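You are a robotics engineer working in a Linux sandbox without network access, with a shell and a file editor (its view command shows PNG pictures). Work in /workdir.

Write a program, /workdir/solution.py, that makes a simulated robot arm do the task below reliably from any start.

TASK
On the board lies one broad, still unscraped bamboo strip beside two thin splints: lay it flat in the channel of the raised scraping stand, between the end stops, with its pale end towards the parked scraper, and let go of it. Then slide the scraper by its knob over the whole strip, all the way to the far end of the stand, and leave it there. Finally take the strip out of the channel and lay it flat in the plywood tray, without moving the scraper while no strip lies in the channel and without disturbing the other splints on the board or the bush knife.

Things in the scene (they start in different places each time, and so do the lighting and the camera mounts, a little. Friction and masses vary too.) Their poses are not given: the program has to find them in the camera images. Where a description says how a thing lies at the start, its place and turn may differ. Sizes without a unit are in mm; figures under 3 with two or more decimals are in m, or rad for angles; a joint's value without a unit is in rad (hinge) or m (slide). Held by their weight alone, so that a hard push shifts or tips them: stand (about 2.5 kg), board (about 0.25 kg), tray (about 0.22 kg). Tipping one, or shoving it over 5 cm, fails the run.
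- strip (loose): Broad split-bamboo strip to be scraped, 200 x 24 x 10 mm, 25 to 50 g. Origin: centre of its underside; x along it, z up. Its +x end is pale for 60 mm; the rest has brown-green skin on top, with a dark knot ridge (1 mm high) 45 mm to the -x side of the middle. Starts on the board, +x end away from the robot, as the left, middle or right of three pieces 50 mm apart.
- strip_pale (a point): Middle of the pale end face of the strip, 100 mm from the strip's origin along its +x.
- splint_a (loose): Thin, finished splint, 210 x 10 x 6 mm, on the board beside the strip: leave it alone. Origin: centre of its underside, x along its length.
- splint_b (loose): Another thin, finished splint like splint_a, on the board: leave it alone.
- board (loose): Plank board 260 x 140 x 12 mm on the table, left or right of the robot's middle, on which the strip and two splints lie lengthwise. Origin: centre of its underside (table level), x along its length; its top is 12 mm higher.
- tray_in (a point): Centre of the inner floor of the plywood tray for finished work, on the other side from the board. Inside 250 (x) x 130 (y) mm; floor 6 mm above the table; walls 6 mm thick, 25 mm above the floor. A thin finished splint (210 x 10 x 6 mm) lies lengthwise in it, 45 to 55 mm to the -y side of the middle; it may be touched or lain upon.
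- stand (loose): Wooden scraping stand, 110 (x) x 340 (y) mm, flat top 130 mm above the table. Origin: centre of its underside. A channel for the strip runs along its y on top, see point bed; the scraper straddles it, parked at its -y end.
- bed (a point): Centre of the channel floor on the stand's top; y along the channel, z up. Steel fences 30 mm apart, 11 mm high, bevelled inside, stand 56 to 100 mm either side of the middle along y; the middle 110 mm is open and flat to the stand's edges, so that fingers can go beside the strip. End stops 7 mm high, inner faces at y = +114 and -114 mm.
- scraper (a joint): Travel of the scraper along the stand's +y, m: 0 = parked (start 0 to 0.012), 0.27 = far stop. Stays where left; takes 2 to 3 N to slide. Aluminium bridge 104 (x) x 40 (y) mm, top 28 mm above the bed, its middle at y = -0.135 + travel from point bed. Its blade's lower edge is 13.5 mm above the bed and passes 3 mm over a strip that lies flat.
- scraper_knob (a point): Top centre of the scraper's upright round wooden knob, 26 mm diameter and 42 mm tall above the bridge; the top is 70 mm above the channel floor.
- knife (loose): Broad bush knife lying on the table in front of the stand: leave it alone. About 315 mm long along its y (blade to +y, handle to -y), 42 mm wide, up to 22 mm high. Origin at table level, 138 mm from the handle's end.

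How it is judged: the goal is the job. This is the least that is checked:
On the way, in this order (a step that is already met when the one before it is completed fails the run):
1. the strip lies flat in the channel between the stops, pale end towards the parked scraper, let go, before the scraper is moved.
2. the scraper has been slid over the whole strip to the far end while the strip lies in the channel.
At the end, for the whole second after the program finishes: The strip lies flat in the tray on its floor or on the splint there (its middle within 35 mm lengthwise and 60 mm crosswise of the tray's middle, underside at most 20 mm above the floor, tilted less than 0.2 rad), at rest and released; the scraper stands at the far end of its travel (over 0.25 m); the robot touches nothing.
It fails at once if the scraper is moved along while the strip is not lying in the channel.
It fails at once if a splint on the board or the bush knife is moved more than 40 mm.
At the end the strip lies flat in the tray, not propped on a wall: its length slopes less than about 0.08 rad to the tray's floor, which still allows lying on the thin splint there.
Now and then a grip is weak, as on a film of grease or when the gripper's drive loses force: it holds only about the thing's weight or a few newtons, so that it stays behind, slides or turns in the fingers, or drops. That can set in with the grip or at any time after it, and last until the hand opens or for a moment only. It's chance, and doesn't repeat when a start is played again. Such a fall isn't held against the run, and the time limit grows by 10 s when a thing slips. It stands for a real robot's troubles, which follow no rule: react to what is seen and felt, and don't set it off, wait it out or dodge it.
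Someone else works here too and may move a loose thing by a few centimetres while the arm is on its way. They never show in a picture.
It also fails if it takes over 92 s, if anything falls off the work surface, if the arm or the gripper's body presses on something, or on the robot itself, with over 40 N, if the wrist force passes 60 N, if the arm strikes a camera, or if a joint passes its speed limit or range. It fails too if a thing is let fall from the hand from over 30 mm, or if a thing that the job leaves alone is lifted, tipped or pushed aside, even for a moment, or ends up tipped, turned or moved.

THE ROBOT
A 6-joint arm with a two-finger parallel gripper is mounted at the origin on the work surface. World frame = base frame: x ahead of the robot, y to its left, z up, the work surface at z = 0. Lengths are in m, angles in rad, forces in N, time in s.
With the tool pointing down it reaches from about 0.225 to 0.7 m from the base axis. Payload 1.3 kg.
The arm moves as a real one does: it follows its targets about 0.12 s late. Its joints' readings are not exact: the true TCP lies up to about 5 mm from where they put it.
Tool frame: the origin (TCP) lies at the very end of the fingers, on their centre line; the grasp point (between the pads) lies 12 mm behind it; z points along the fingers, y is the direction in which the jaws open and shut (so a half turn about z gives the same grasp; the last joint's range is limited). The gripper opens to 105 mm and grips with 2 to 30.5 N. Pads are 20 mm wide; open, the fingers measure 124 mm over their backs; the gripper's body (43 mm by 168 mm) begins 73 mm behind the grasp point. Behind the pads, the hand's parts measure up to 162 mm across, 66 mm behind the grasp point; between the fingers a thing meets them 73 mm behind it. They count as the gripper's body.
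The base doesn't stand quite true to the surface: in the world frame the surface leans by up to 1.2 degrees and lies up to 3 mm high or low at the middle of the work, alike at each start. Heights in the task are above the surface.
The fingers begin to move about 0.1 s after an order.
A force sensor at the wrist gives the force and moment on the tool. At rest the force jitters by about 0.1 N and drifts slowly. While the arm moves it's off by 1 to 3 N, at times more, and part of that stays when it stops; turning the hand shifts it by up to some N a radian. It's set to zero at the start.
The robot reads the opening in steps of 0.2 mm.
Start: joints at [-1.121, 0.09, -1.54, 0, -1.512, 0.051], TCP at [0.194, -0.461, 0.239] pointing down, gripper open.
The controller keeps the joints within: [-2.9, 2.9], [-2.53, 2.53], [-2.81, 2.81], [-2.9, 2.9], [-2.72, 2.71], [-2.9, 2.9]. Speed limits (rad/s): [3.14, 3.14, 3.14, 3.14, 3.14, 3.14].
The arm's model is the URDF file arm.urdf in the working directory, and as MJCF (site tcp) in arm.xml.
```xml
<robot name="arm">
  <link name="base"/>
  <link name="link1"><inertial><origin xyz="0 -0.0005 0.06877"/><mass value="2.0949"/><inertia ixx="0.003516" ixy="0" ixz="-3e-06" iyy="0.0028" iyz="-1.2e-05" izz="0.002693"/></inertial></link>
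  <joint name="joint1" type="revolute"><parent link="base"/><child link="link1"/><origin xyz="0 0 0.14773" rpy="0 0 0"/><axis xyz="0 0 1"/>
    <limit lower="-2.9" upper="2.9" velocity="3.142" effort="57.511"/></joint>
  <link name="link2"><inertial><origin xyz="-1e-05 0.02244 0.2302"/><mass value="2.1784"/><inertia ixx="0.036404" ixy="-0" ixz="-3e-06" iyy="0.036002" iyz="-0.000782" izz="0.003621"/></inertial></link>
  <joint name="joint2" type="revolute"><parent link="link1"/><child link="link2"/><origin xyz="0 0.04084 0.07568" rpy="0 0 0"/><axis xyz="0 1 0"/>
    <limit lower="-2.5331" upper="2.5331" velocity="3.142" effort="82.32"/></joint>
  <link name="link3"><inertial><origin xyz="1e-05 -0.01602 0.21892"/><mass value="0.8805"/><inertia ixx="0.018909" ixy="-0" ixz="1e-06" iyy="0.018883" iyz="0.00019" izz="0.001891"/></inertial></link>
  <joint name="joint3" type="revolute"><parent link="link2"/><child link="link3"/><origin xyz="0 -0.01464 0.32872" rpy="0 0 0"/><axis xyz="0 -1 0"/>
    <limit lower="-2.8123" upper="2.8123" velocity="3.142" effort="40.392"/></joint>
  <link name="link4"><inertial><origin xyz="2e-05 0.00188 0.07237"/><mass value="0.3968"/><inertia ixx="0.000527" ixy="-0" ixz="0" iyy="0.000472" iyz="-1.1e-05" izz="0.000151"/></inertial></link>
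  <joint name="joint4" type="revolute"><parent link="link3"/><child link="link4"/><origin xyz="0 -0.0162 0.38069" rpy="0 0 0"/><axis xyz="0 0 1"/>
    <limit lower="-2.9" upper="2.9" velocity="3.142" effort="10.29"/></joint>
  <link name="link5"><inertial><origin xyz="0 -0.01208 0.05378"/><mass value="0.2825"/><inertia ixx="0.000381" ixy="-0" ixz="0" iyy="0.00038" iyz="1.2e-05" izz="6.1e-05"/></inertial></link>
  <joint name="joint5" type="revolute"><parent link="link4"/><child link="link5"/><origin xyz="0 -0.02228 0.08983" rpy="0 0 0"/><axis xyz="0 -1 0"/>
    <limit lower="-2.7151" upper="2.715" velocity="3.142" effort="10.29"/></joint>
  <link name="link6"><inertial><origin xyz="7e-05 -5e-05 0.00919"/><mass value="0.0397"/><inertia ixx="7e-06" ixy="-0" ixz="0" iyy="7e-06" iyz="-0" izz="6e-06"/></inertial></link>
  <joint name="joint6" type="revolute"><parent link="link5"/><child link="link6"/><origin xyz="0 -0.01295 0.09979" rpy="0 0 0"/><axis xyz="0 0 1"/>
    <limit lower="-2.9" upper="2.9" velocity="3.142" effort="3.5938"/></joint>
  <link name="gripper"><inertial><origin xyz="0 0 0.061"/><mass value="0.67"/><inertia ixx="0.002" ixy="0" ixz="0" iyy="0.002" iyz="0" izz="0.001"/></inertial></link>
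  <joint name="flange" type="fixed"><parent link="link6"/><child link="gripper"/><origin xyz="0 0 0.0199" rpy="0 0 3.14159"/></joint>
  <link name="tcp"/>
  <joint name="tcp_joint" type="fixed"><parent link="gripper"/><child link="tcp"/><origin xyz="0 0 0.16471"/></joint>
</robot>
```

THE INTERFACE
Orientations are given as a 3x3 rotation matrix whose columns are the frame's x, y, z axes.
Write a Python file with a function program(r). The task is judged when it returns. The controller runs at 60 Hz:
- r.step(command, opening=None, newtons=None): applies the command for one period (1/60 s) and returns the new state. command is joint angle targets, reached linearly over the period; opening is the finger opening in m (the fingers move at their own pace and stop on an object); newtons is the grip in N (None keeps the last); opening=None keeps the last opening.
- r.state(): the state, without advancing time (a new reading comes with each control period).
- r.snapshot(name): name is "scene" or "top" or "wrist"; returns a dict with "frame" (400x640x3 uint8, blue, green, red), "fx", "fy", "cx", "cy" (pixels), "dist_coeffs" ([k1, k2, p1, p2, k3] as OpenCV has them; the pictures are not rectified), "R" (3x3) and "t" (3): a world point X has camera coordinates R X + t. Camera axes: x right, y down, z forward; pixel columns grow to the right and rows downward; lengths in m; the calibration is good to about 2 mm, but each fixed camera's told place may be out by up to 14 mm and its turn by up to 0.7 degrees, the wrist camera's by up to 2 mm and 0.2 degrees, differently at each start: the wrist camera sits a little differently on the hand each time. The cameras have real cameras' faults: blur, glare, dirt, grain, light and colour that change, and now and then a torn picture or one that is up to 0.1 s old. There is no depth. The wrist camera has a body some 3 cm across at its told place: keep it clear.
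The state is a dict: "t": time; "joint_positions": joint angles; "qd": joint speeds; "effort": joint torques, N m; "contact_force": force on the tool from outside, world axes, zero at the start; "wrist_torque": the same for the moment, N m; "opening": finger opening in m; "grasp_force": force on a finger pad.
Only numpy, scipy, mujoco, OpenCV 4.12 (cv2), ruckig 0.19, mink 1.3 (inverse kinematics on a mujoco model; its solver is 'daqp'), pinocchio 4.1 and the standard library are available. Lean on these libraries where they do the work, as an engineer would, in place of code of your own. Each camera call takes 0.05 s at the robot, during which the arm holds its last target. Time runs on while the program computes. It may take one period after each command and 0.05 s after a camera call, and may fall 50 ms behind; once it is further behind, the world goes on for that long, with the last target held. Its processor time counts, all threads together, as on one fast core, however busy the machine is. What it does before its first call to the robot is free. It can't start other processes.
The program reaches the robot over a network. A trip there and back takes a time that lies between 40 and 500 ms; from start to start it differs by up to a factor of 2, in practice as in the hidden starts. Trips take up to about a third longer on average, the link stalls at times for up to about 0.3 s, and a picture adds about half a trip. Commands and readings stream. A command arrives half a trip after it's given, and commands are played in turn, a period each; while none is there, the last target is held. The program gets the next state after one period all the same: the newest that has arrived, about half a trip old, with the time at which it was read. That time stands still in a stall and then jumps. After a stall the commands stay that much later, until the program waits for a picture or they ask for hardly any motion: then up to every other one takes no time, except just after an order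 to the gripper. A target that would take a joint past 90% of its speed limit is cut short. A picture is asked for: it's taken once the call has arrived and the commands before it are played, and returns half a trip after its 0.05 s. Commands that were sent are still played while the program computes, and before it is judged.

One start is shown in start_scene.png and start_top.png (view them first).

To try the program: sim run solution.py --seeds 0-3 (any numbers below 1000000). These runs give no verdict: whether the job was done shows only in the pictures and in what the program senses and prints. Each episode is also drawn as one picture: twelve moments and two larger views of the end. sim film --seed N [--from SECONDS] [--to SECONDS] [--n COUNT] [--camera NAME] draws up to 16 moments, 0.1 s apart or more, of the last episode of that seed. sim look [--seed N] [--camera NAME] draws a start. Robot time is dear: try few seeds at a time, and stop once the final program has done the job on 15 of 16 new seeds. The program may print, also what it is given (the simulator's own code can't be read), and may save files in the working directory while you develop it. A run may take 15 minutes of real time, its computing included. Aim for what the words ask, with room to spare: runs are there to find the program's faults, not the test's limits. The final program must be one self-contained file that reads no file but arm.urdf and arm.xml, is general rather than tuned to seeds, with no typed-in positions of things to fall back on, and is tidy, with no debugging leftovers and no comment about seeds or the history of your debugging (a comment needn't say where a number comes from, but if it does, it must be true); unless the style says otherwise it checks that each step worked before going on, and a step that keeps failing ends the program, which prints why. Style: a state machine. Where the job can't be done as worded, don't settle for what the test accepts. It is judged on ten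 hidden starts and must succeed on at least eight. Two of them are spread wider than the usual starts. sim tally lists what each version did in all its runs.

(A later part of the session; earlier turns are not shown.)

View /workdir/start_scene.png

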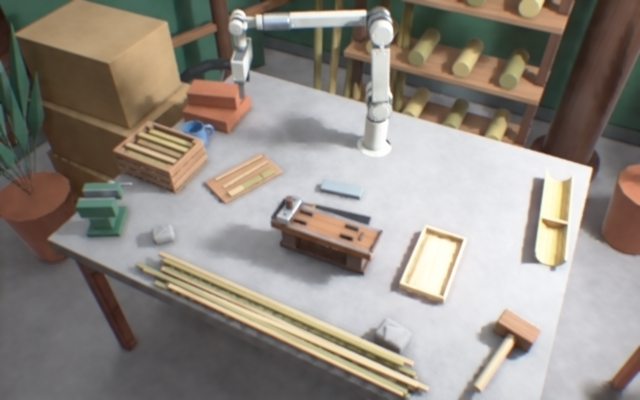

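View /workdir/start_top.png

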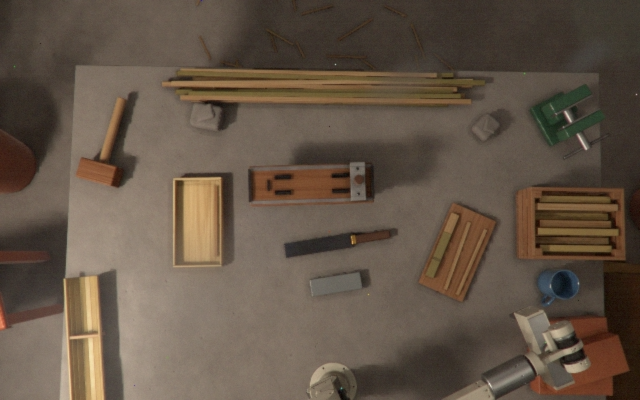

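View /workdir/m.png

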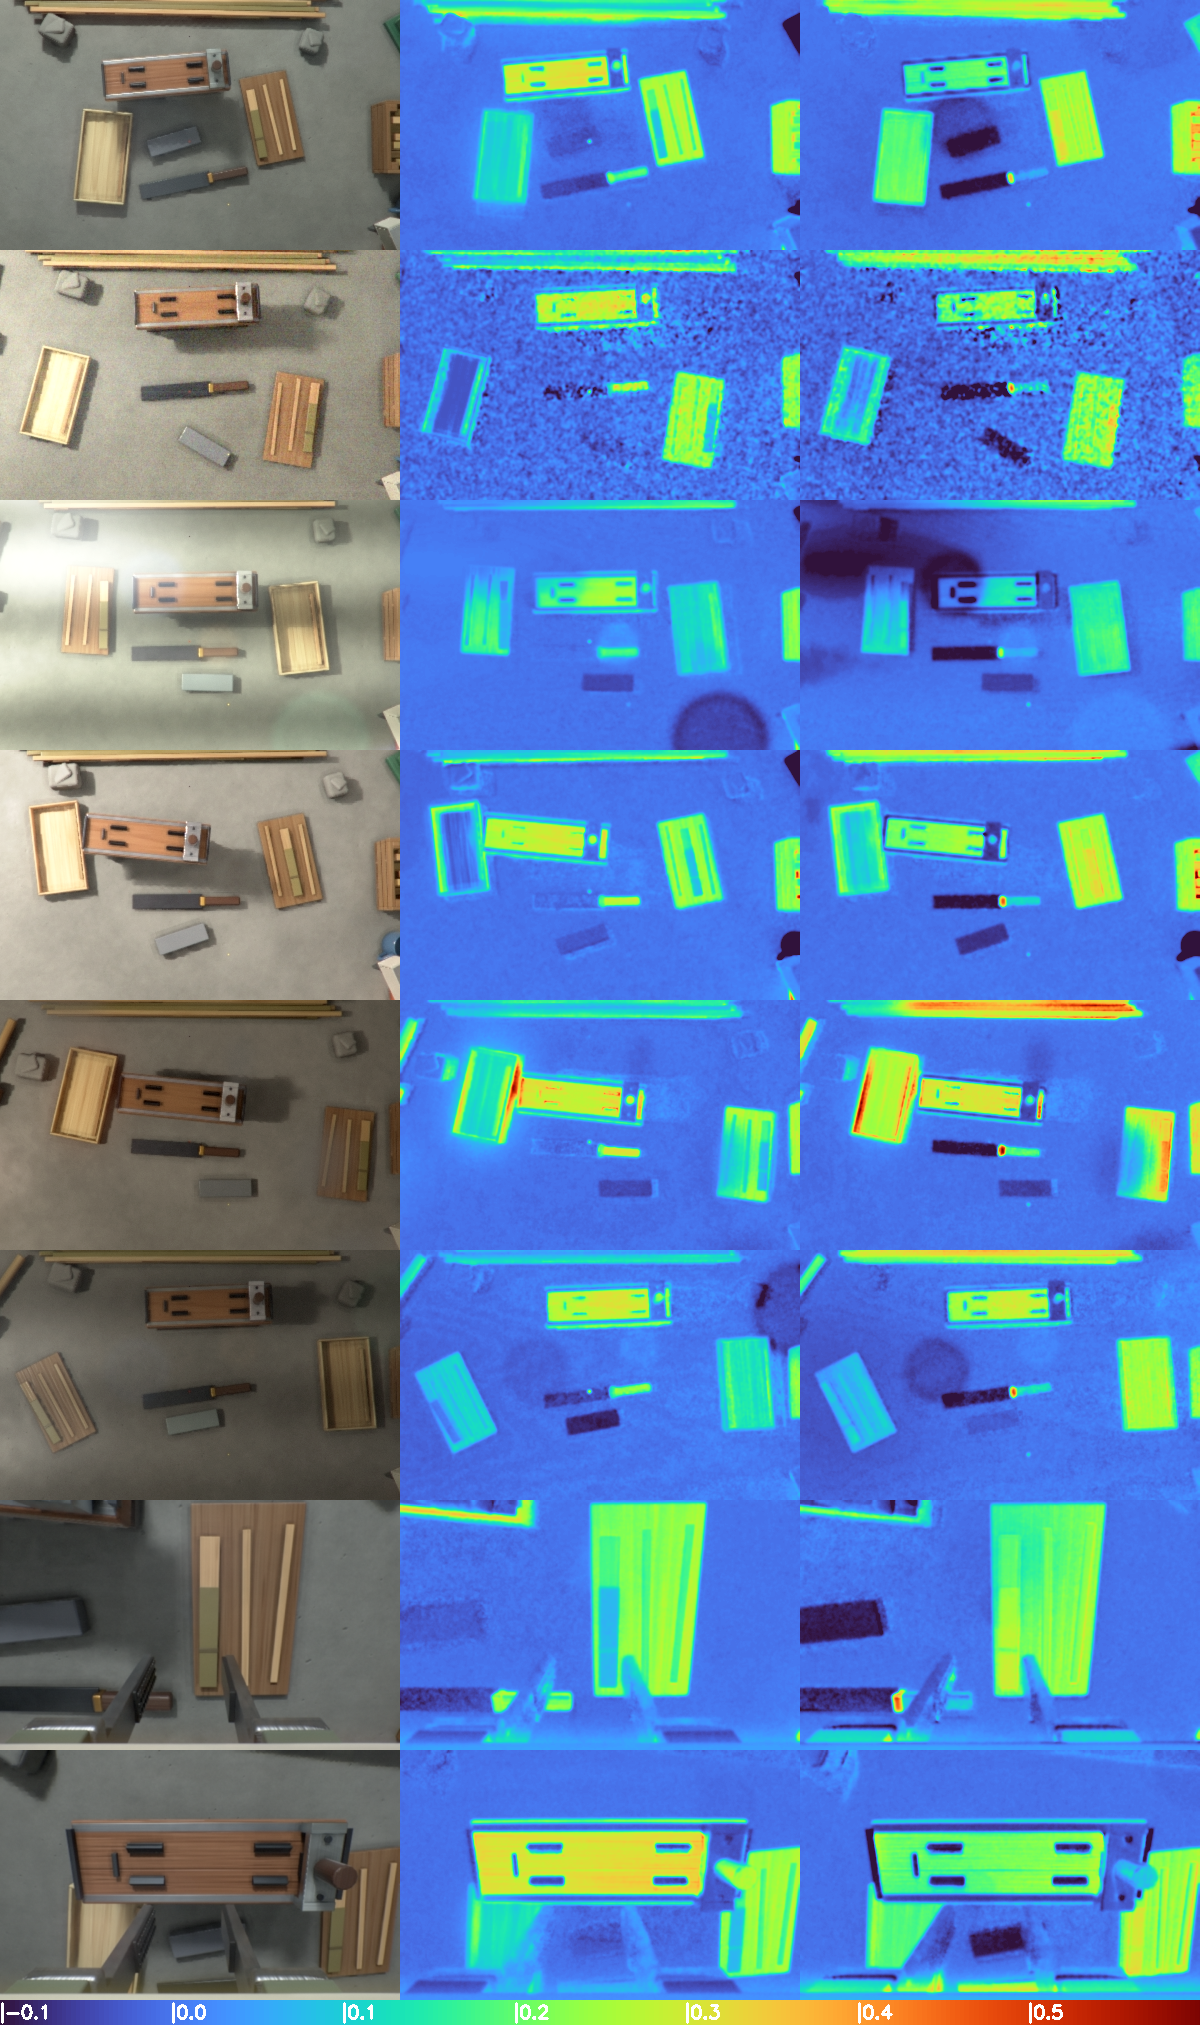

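```bash
cd /workdir; cat > dev/a_head.py <<'E'
"""Scrape a bamboo strip: board -> channel of the stand -> scraper stroke -> tray.

The top camera says roughly where things are, the wrist camera measures each one
just before it is used, and heights are found by touch. Job is the state machine.
Poses are 4x4 matrices; lengths are in m, angles in rad, forces in N.
"""
import itertools
from collections import Counter, namedtuple
from enum import Enum, auto

import cv2
import mink
import mujoco
import numpy as np
import ruckig
from scipy.optimize import least_squares
from scipy.spatial.transform import Rotation

PERIOD = 1 / 60

STRIP_HALF_LENGTH, STRIP_WIDTH, STRIP_HEIGHT = 0.100, 0.024, 0.010
PALE_FROM = 0.040                      # along the strip
BOARD_TOP, BED_HEIGHT, TRAY_FLOOR = 0.012, 0.130, 0.006   # above the table
TRAY_RIM = 0.025                       # above the tray's floor
BRIDGE_TOP, KNOB_TOP = 0.028, 0.070    # above the bed
KNOB_RADIUS = 0.013
PARKED_Y, FULL_TRAVEL = -0.135, 0.270


# ---------------------------------------------------------------- geometry

def pose(x=0.0, y=0.0, z=0.0, roll=0.0, pitch=0.0, yaw=0.0):
    T = np.eye(4)
    T[:3, :3] = Rotation.from_euler("xyz", [roll, pitch, yaw]).as_matrix()
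    T[:3, 3] = x, y, z
    return T


def coordinates(T):
    """The inverse of pose(): x, y, z, roll, pitch, yaw."""
    return np.r_[T[:3, 3], Rotation.from_matrix(T[:3, :3]).as_euler("xyz")]


def heading(T):
    return np.arctan2(T[1, 0], T[0, 0])


def wrap(angle):
    return (angle + np.pi) % (2 * np.pi) - np.pi


def raised(T, height):
    return pose(z=height) @ T


def relative(frame, T):
    return np.linalg.solve(frame, T)


def transform(T, points):
    return points @ T[:3, :3].T + T[:3, 3]


def grid(xs, ys, zs):
    """All combinations of the coordinates; two values on each axis make a box."""
    return np.array(list(itertools.product(xs, ys, zs)), float)


# ------------------------------------------------------------- edge models
# A model maps the camera's place (in the thing's frame) to the edges seen from
# there. An edge is (start, end, cue); seen from above, the cue is higher on its left.

WOOD, GREEN, LIGHT = range(3)
CUE_MIX = np.array([[-1, 0, 1], [-1, 2, -1], [0.25, 0.35, 0.4]], np.float32)  # of log B, G, R


def outline(corners, eye, cue, higher_inside=True):
    """Silhouette edges of the convex solid with these corners."""
    rays = corners - eye
    flat = (rays[:, :2] / -rays[:, 2:]).astype(np.float32)
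    ring = corners[cv2.convexHull(flat, clockwise=not higher_inside, returnPoints=False).ravel()]
    return [(a, b, cue) for a, b in zip(ring, np.roll(ring, -1, axis=0))]


STRIP_SIDES = (-STRIP_WIDTH / 2, STRIP_WIDTH / 2)
STRIP_BOX = grid((-STRIP_HALF_LENGTH, STRIP_HALF_LENGTH), STRIP_SIDES, (0, STRIP_HEIGHT))
FENCE = np.vstack([grid((0.015, 0.025), (0.056, 0.100), (0, 0.006)),
                   grid([0.020], (0.056, 0.100), [0.011])])
END_STOP = grid((-0.015, 0.015), (0.114, 0.120), (0, 0.007))
BRIDGE = grid((-0.052, 0.052), (-0.020, 0.020), (0, BRIDGE_TOP))
KNOB = np.array([(KNOB_RADIUS * np.cos(a), KNOB_RADIUS * np.sin(a), z)
                 for a in np.arange(16) * np.pi / 8 for z in (BRIDGE_TOP, KNOB_TOP)])


def strip_model(eye):
    skin = grid((-STRIP_HALF_LENGTH, PALE_FROM), STRIP_SIDES, [STRIP_HEIGHT])
    pale = grid((PALE_FROM, STRIP_HALF_LENGTH), STRIP_SIDES, [STRIP_HEIGHT])
    return outline(skin, eye, GREEN) + outline(pale, eye, LIGHT)


def stand_model(eye):
    """The steel parts on the wooden top, in the bed's frame: rails, stops and fences."""
    edges = []
    for side in (-1, 1):
        edges.append((side * np.array([0.040, -0.15, 0]), side * np.array([0.040, 0.15, 0]), WOOD))
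        for part in (END_STOP, FENCE, FENCE * (-1, 1, 1)):
            edges += outline(part * (1, side, 1), eye, WOOD, higher_inside=False)
    return edges


def scraper_model(eye):
    """The bridge's long edges and the knob; the origin lies on the bed below the knob."""
    return outline(KNOB, eye, WOOD) + [
        (np.array([-0.03 * side, 0.02 * side, BRIDGE_TOP]),
         np.array([0.03 * side, 0.02 * side, BRIDGE_TOP]), WOOD) for side in (-1, 1)]


def tray_model(eye):
    return outline(grid((-0.131, 0.131), (-0.071, 0.071), (-TRAY_FLOOR, TRAY_RIM)), eye, WOOD)


def sample_edges(edges, density):
    """Points, directions and cues along the edges; short edges get more than their share."""
    points, directions, cues = [], [], []
    for start, end, cue in edges:
        length = np.linalg.norm(end - start)
        count = int(density * np.sqrt(length))
        points += list(np.linspace(start, end, count + 2)[1:-1])
        directions += [(end - start) / length] * count
        cues += [cue] * count
    return np.array(points), np.array(directions), np.array(cues)


# -------------------------------------------------------------- perception

Sighting = namedtuple("Sighting", "pose support")   # support: share of the edges that matched


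class Picture:
    """A camera picture as colour cues, in which edge models can be found."""

    def __init__(self, shot):
        self.K = np.array([[shot["fx"], 0, shot["cx"]], [0, shot["fy"], shot["cy"]], [0, 0, 1]])
        R, t = np.asarray(shot["R"]), np.asarray(shot["t"])
        self.P = self.K @ np.c_[R, t]
        self.eye = -R.T @ t
        frame = cv2.undistort(shot["frame"], self.K, np.asarray(shot["dist_coeffs"]))
        smooth = cv2.GaussianBlur(frame.astype(np.float32), (0, 0), 0.8)
        self.cues = cv2.transform(np.log(smooth + 20), CUE_MIX)
        self.visible = np.zeros(frame.shape[:2], np.uint8)
        self.visible[4:-4, 4:-4] = 1

    def project(self, points):
        h = points @ self.P[:, :3].T + self.P[:, 3]
        return h[:, :2] / np.maximum(h[:, 2:], 0.01)

    def hide(self, T, corners, margin=4):
        """Ignore what lies behind a convex solid, and `margin` pixels around it."""
        hull = cv2.convexHull(self.project(transform(T, corners)).round().astype(np.int32))
        cv2.fillConvexPoly(self.visible, hull, 0)
        cv2.polylines(self.visible, [hull], True, 0, 2 * margin)

    def eye_in(self, T):
        return transform(np.linalg.inv(T), self.eye)

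    def search(self, model, guess, reach, turn, cell):
        """Best match on a grid within +-reach (x, y) and +-turn of the guess, in its plane."""
        eye = self.eye_in(guess)
        points, directions, cues = sample_edges(model(eye), 25)
        level = np.median(points[:, 2])
        flat = (eye + (points - eye) * (level - eye[2]) / (points[:, 2:] - eye[2]))[:, :2]
        normals = np.c_[-directions[:, 1], directions[:, 0]]
        size = np.linalg.norm(flat, axis=1).max()
        pad = int(size / cell) + 2
        nx, ny = (int(extent / cell) for extent in reach)

        plan_to_thing = [[cell, 0, -(nx + pad) * cell], [0, cell, -(ny + pad) * cell],
                         [0, 0, level], [0, 0, 1]]
        plan, seen = (cv2.warpPerspective(image, self.P @ guess @ plan_to_thing,
                                          (2 * (nx + pad) + 1, 2 * (ny + pad) + 1),
                                          flags=cv2.INTER_LINEAR | cv2.WARP_INVERSE_MAP,
                                          borderMode=cv2.BORDER_REPLICATE)
                      for image in (self.cues, self.visible))
        slopes = {}
        for cue in set(cues):
            smooth = cv2.GaussianBlur(plan[..., cue], (0, 0), 1.0)
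            gx, gy = (cv2.Sobel(smooth, -1, *order, scale=1 / 8) for order in ((1, 0), (0, 1)))
            gain = seen / (cv2.magnitude(gx, gy) + 0.012)   # faint and strong edges count alike
            slopes[cue] = gx * gain, gy * gain

        best = Sighting(guess, -np.inf)
        steps = int(turn * size / (1.5 * cell))
        for yaw in np.linspace(-turn, turn, 2 * steps + 1):
            spin = pose(yaw=yaw)[:2, :2].T
            score = np.zeros((2 * ny + 1, 2 * nx + 1), np.float32)
            offsets = np.rint(flat @ spin / cell).astype(int) + pad
            for (i, j), normal, cue in zip(offsets, (normals @ spin).tolist(), cues):
                for slope, weight in zip(slopes[cue], normal):
                    cv2.scaleAdd(slope[j:j + 2 * ny + 1, i:i + 2 * nx + 1], weight, score, score)
            _, peak, _, (i, j) = cv2.minMaxLoc(score)
            if peak / len(points) > best.support:
                found = guess @ pose((i - nx) * cell, (j - ny) * cell, yaw=yaw)
                best = Sighting(found, peak / len(points))
        return best

    def match_edges(self, model, T, window):
        """For the visible model points, the strongest step of their cue within `window` pixels."""
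        points, directions, cues = sample_edges(model(self.eye_in(T)), 60)
        pixels = self.project(transform(T, points))
        along = self.project(transform(T, points + 1e-3 * directions)) - pixels
        normals = np.c_[along[:, 1], -along[:, 0]] / np.linalg.norm(along, axis=1, keepdims=True)
        offsets = np.arange(-window - 2, window + 3)
        probes = (pixels[:, None] + offsets[:, None] * normals[:, None]).astype(np.float32)
        rows = np.arange(len(points))
        profiles = cv2.remap(self.cues, probes, None, cv2.INTER_LINEAR)[rows, :, cues]
        seen = cv2.remap(self.visible, probes, None, cv2.INTER_NEAREST)[:, window + 2] > 0
        steps = profiles[:, 2:] - profiles[:, :-2]
        peak = steps[:, 1:-1].argmax(axis=1) + 1
        before, strength, after = (steps[rows, peak + k] for k in (-1, 0, 1))
        fraction = (after - before) / np.maximum(2 * (2 * strength - before - after), 1e-6)
        targets = pixels + (offsets[peak + 1] + fraction.clip(-1, 1))[:, None] * normals
        weights = np.clip(strength / 0.04, 0, 1) * (np.abs(fraction) <= 0.5)
        return points[seen], normals[seen], targets[seen], weights[seen]

    def refine(self, model, guess, freedom):
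        """Fit the pose to the edges; `freedom` is how far each coordinate may be expected off."""
        change = np.zeros(6)
        for window in (6, 3, 2):
            points, normals, targets, weights = self.match_edges(
                model, guess @ pose(*change * freedom), window)
            if len(points) < 20:
                return Sighting(guess, 0.0)

            def misses(c):
                pixels = self.project(transform(guess @ pose(*c * freedom), points))
                return np.sum((pixels - targets) * normals, axis=1)

            def costs(c):
                miss = misses(c)   # Cauchy loss on the edges, square loss on the prior
                return np.r_[weights * np.sign(miss) * np.sqrt(np.log1p(miss ** 2)), c]

            change = least_squares(costs, change, method="lm", xtol=1e-3, ftol=1e-3).x
        matched = (np.abs(misses(change)) < 1.5) & (weights > 0.5)
        return Sighting(guess @ pose(*change * freedom), matched.mean())
E
cat > dev/viz.py <<'E'
import cv2,numpy as np
def draw(S,im,pic,model,T,k=2,col=(0,0,255)):
    for a,b,c in model(pic.eye_in(T)):
        p=((pic.project(S.transform(T,np.array([a,b])))+.5)*k-.5)*16
        p=p.clip(-1e6,1e6)
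        cv2.line(im,tuple(map(int,p[0])),tuple(map(int,p[1])),col,1,cv2.LINE_AA,4)
def base(shot,pic,k=2):
    im=cv2.undistort(shot['frame'],pic.K,np.asarray(shot['dist_coeffs'])).copy()
    im=cv2.resize(im,None,fx=k,fy=k,interpolation=cv2.INTER_CUBIC)
    cs,_=cv2.findContours(cv2.resize(pic.visible,None,fx=k,fy=k),cv2.RETR_LIST,cv2.CHAIN_APPROX_SIMPLE)
    cv2.drawContours(im,cs,-1,(255,100,0),1)
    return im
def sheet(ims,n):
    ims=list(ims)
    while len(ims)%n: ims.append(ims[0]*0)
    return np.vstack([np.hstack(ims[i:i+n]) for i in range(0,len(ims),n)])
E
cat > dev/t_top.py <<'E'
import sys,pickle,time; sys.path.insert(0,'dev')
import a_head as S; from a_head import *; from viz import *
cv2.setNumThreads(1)
c=pickle.load(open('data/p0.pkl','rb'))['top']; ims=[]
F=np.array([.01,.01,.002,.002,.002,.1])
for s in range(40):
    c['frame']=cv2.imread(f'data/top/{s}.png'); t=time.process_time(); p=Picture(c)
    st=p.search(stand_model,pose(.55,0,.13),(.25,.25),.7,.003)
    p.hide(st.pose,grid((-.055,.055),(-.17,.17),(0,)),1)
    sp=p.search(strip_model,pose(.47,0,.012),(.27,.55),1.0,.003)
    side=-np.sign(sp.pose[1,3])
    tr=p.search(tray_model,pose(.47,side*.3,.006),(.27,.27),.9,.004)
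    rf=[p.refine(m,x.pose,F) for m,x in ((stand_model,st),(strip_model,sp),(tray_model,tr))]
    print(s,'%.2f'%(time.process_time()-t),*['%s %.2f %.2f |'%(coordinates(y.pose)[[0,1,5]].round(2),x.support,y.support) for x,y in zip((st,sp,tr),rf)])
    im=c['frame'].copy()
    for m,x in zip((stand_model,strip_model,tray_model),rf): draw(S,im,p,m,x.pose,1)
    ims.append(im[90:340,140:540])
cv2.imwrite('m.png',sheet(ims,5))
E
python3 dev/t_top.py
cat > dev/t_w.py <<'E'
import sys,pickle,time; sys.path.insert(0,'dev')
import a_head as S; from a_head import *; from viz import *
cv2.setNumThreads(1); np.set_printoptions(suppress=True,precision=4)
shots,_=pickle.load(open('data/p1.pkl','rb')); ims=[]
F=np.array([.01,.01,.01,.02,.02,.1])
for tag,c,pp,R in shots[1:]:
    t=time.process_time(); p=Picture(c); T=np.eye(4);T[:3,:3]=R;T[:3,3]=pp
    o=.024 if tag in('stand25r','tray150') else 0 if tag=='tray60' else .046
    for s in(-1,1): p.hide(T,np.vstack([grid((-.008,.008),(s*o/2,s*(o/2+.008)),[0]),grid((-.012,.012),(s*o/2,s*(o/2+.012)),[-.078])]),6)
    p.hide(T,grid((-.02,.017),(-.085,.085),(-.078,-.085)),6)
    m,g=(strip_model,pose(.51,-.1766,.012,yaw=.19)) if 'strip' in tag else (tray_model,pose(.408,.259,.006,yaw=-.07)) if 'tray' in tag else (stand_model,pose(.624,.0846,.13,yaw=.098))
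    a=p.search(m,g,(.05,.05),.3,.002); b=p.refine(m,a.pose,F)
    print(tag,'%.3f %.2f %.2f'%(time.process_time()-t,a.support,b.support),coordinates(b.pose))
    im=base(c,p); draw(S,im,p,m,b.pose)
    if tag in('stand130','knob'):
        a=p.search(scraper_model,b.pose@pose(y=-.13),(0,.03),0,.002); k=p.refine(scraper_model,a.pose,np.array([.001,.01,.001,.001,.001,.001]))
        print('  scraper',a.support,k.support,coordinates(relative(b.pose,k.pose))); draw(S,im,p,scraper_model,k.pose)
    ims.append(im[:,160:1160])
cv2.imwrite('z.png',sheet([ims[i] for i in (0,2,3,4,6,8)],2))
E
python3 dev/t_w.py
```

View /workdir/m.png

View /workdir/z.png

```text
0 0.28 [ 0.69 -0.    0.  ] 0.47 0.00 | [ 0.38 -0.25 -0.54] 0.82 0.98 | [0.36 0.4  0.09] 0.70 0.70 |
1 0.20 [0.63 0.08 0.1 ] 0.63 0.00 | [ 0.51 -0.18  0.2 ] 0.83 1.00 | [ 0.41  0.26 -0.07] 0.71 0.95 |
2 0.21 [ 0.71 -0.01 -0.07] 0.57 0.00 | [ 0.4  -0.44 -0.17] 0.83 0.92 | [ 0.51  0.3  -0.  ] 0.73 0.83 |
3 0.21 [ 0.69 -0.    0.03] 0.52 0.00 | [ 0.52  0.27 -0.25] 0.83 0.99 | [ 0.54 -0.28 -0.03] 0.73 0.92 |
4 0.22 [ 0.6   0.07 -0.04] 0.47 0.00 | [0.39 0.32 0.27] 0.82 1.00 | [ 0.57 -0.22  0.06] 0.71 0.81 |
5 0.24 [ 0.66 -0.06  0.03] 0.57 0.00 | [ 0.44 -0.26 -0.05] 0.85 1.00 | [0.55 0.4  0.08] 0.70 0.59 |
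6 0.24 [ 0.57 -0.02  0.1 ] 0.54 0.00 | [0.44 0.25 0.11] 0.84 0.99 | [ 0.34 -0.34  0.18] 0.72 0.81 |
7 0.24 [0.55 0.03 0.1 ] 0.48 0.00 | [0.38 0.46 0.35] 0.80 0.99 | [ 0.4  -0.35 -0.02] 0.73 0.72 |
8 0.24 [0.68 0.04 0.07] 0.42 0.00 | [ 0.35  0.23 -0.5 ] 0.83 0.97 | [ 0.44 -0.38 -0.14] 0.69 0.88 |
9 0.22 [0.68 0.01 0.07] 0.54 0.00 | [ 0.39 -0.34 -0.11] 0.81 0.94 | [ 0.44  0.4  -0.21] 0.68 0.59 |
10 0.20 [ 0.63 -0.06  0.14] 0.52 0.00 | [ 0.35  0.35 -0.24] 0.82 1.00 | [ 0.48 -0.39  0.01] 0.71 0.73 |
11 0.21 [0.58 0.01 0.03] 0.58 0.00 | [0.53 0.26 0.01] 0.70 0.99 | [ 0.5  -0.3   0.11] 0.69 1.00 |
12 0.24 [0.62 0.03 0.1 ] 0.54 0.00 | [ 0.55  0.35 -0.59] 0.79 0.98 | [ 0.45 -0.33  0.14] 0.71 0.67 |
13 0.20 [ 0.61 -0.05  0.07] 0.59 0.00 | [0.43 0.39 0.29] 0.79 0.94 | [ 0.41 -0.32 -0.1 ] 0.70 0.92 |
14 0.23 [ 0.62 -0.13  0.  ] 0.57 0.00 | [ 0.43 -0.4   0.37] 0.85 1.00 | [0.5  0.34 0.22] 0.71 0.92 |
15 0.28 [ 0.63  0.14 -0.07] 0.48 0.00 | [ 0.36  0.24 -0.12] 0.79 1.00 | [ 0.43 -0.35  0.06] 0.73 0.98 |
16 0.28 [ 0.64 -0.08 -0.07] 0.47 0.00 | [ 0.38  0.29 -0.21] 0.81 0.91 | [ 0.41 -0.29  0.22] 0.70 0.68 |
17 0.30 [0.55 0.   0.  ] 0.47 0.00 | [ 0.47  0.42 -0.09] 0.79 1.00 | [ 0.58 -0.37 -0.24] 0.69 0.96 |
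18 0.34 [ 0.59  0.14 -0.07] 0.48 0.00 | [ 0.54 -0.28  0.23] 0.79 0.99 | [0.57 0.39 0.15] 0.68 0.76 |
19 0.33 [ 0.61 -0.01  0.1 ] 0.49 0.00 | [ 0.41  0.33 -0.13] 0.78 1.00 | [ 0.45 -0.28 -0.12] 0.71 0.99 |
20 0.32 [ 0.66 -0.05  0.  ] 0.51 0.00 | [ 0.39 -0.37 -0.16] 0.81 0.99 | [ 0.41  0.42 -0.08] 0.72 0.54 |
21 0.36 [ 0.69  0.06 -0.1 ] 0.46 0.00 | [0.45 0.26 0.5 ] 0.82 1.00 | [ 0.42 -0.36  0.23] 0.70 0.65 |
22 0.25 [0.7  0.06 0.07] 0.61 0.00 | [ 0.51 -0.3  -0.48] 0.82 1.00 | [0.44 0.3  0.01] 0.72 0.87 |
23 0.39 [ 0.56  0.04 -0.07] 0.50 0.00 | [ 0.42 -0.49 -0.06] 0.82 0.98 | [ 0.59  0.31 -0.2 ] 0.72 0.74 |
24 0.31 [0.6  0.06 0.1 ] 0.55 0.00 | [ 0.45 -0.35 -0.05] 0.83 0.99 | [0.44 0.31 0.05] 0.72 0.55 |
25 0.24 [ 0.54  0.1  -0.04] 0.48 0.00 | [0.45 0.37 0.19] 0.82 0.92 | [ 0.56 -0.27 -0.05] 0.70 0.91 |
26 0.37 [0.62 0.09 0.03] 0.55 0.00 | [ 0.4  -0.32 -0.26] 0.84 1.00 | [0.43 0.39 0.18] 0.74 0.69 |
27 0.33 [0.59 0.09 0.03] 0.47 0.00 | [ 0.56 -0.29 -0.18] 0.84 1.00 | [0.46 0.43 0.16] 0.73 0.69 |
28 0.22 [0.57 0.05 0.14] 0.50 0.00 | [ 0.41 -0.33  0.23] 0.81 1.00 | [0.42 0.39 0.  ] 0.71 0.71 |
29 0.22 [0.64 0.08 0.17] 0.50 0.00 | [ 0.44  0.33 -0.37] 0.83 0.95 | [ 0.39 -0.37 -0.12] 0.71 0.72 |
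30 0.20 [0.64 0.   0.07] 0.54 0.00 | [ 0.4   0.34 -0.04] 0.82 1.00 | [ 0.48 -0.39  0.19] 0.72 0.78 |
31 0.20 [0.59 0.04 0.14] 0.58 0.00 | [ 0.37 -0.49 -0.27] 0.79 0.86 | [0.4  0.29 0.08] 0.72 0.82 |
32 0.24 [ 0.68 -0.03  0.07] 0.59 0.00 | [0.39 0.44 0.55] 0.64 0.95 | [ 0.48 -0.44  0.06] 0.71 0.82 |
33 0.32 [ 0.59  0.   -0.04] 0.48 0.00 | [ 0.39  0.18 -0.61] 0.76 0.98 | [ 0.49 -0.38 -0.05] 0.71 0.88 |
34 0.23 [ 0.52 -0.06  0.07] 0.45 0.00 | [ 0.47 -0.44  0.3 ] 0.83 1.00 | [0.46 0.21 0.13] 0.73 0.74 |
35 0.23 [0.54 0.07 0.1 ] 0.49 0.00 | [ 0.48 -0.3  -0.31] 0.84 1.00 | [0.44 0.4  0.08] 0.74 0.81 |
36 0.28 [ 0.61 -0.02 -0.04] 0.51 0.00 | [ 0.47  0.36 -0.14] 0.81 1.00 | [ 0.4  -0.35 -0.08] 0.72 0.94 |
37 0.25 [0.66 0.03 0.1 ] 0.60 0.00 | [ 0.48  0.35 -0.07] 0.82 1.00 | [ 0.5  -0.38 -0.08] 0.71 0.93 |
38 0.25 [ 0.62 -0.05 -0.1 ] 0.50 0.00 | [ 0.51  0.37 -0.14] 0.83 1.00 | [ 0.34 -0.41  0.13] 0.69 0.85 |
39 0.29 [0.63 0.04 0.  ] 0.53 0.00 | [ 0.38 -0.28  0.3 ] 0.81 0.99 | [0.4  0.36 0.07] 0.72 0.89 |
strip150 0.036 0.84 0.85 [ 0.5147 -0.1935  0.015  -0.0033  0.0061  0.1951]
strip60 0.037 0.70 0.86 [ 0.5147 -0.1934  0.0146 -0.001   0.0331  0.1831]
strip30 0.039 0.64 0.91 [ 0.5148 -0.1936  0.0128  0.004   0.0194  0.1825]
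stand130 0.066 0.67 0.64 [ 0.6344  0.0691  0.13   -0.0076 -0.0133  0.0998]
  scraper 0.2886695861816406 0.4224137931034483 [-0.0005 -0.128   0.0014  0.0002  0.      0.    ]
knob 0.083 0.54 0.67 [0.6352 0.0693 0.1294 0.0008 0.0118 0.1009]
  scraper 0.5279757349114669 0.5344827586206896 [-0.0011 -0.1311 -0.0019  0.0002 -0.0001 -0.    ]
stand130r 0.092 0.66 0.67 [ 0.6367  0.0662  0.1294 -0.0353 -0.0105  0.0998]
stand60r 0.075 0.47 0.67 [ 0.6367  0.0682  0.129  -0.0178 -0.0037  0.1001]
stand25r 0.078 0.29 0.90 [ 0.6369  0.0665  0.1294 -0.0091  0.0255  0.102 ]
tray150 0.046 0.65 0.87 [ 0.4069  0.244   0.0033 -0.0043  0.0162 -0.0837]
tray60 0.044 0.41 1.00 [ 0.4088  0.2434  0.0015  0.0002  0.0146 -0.0852]
```

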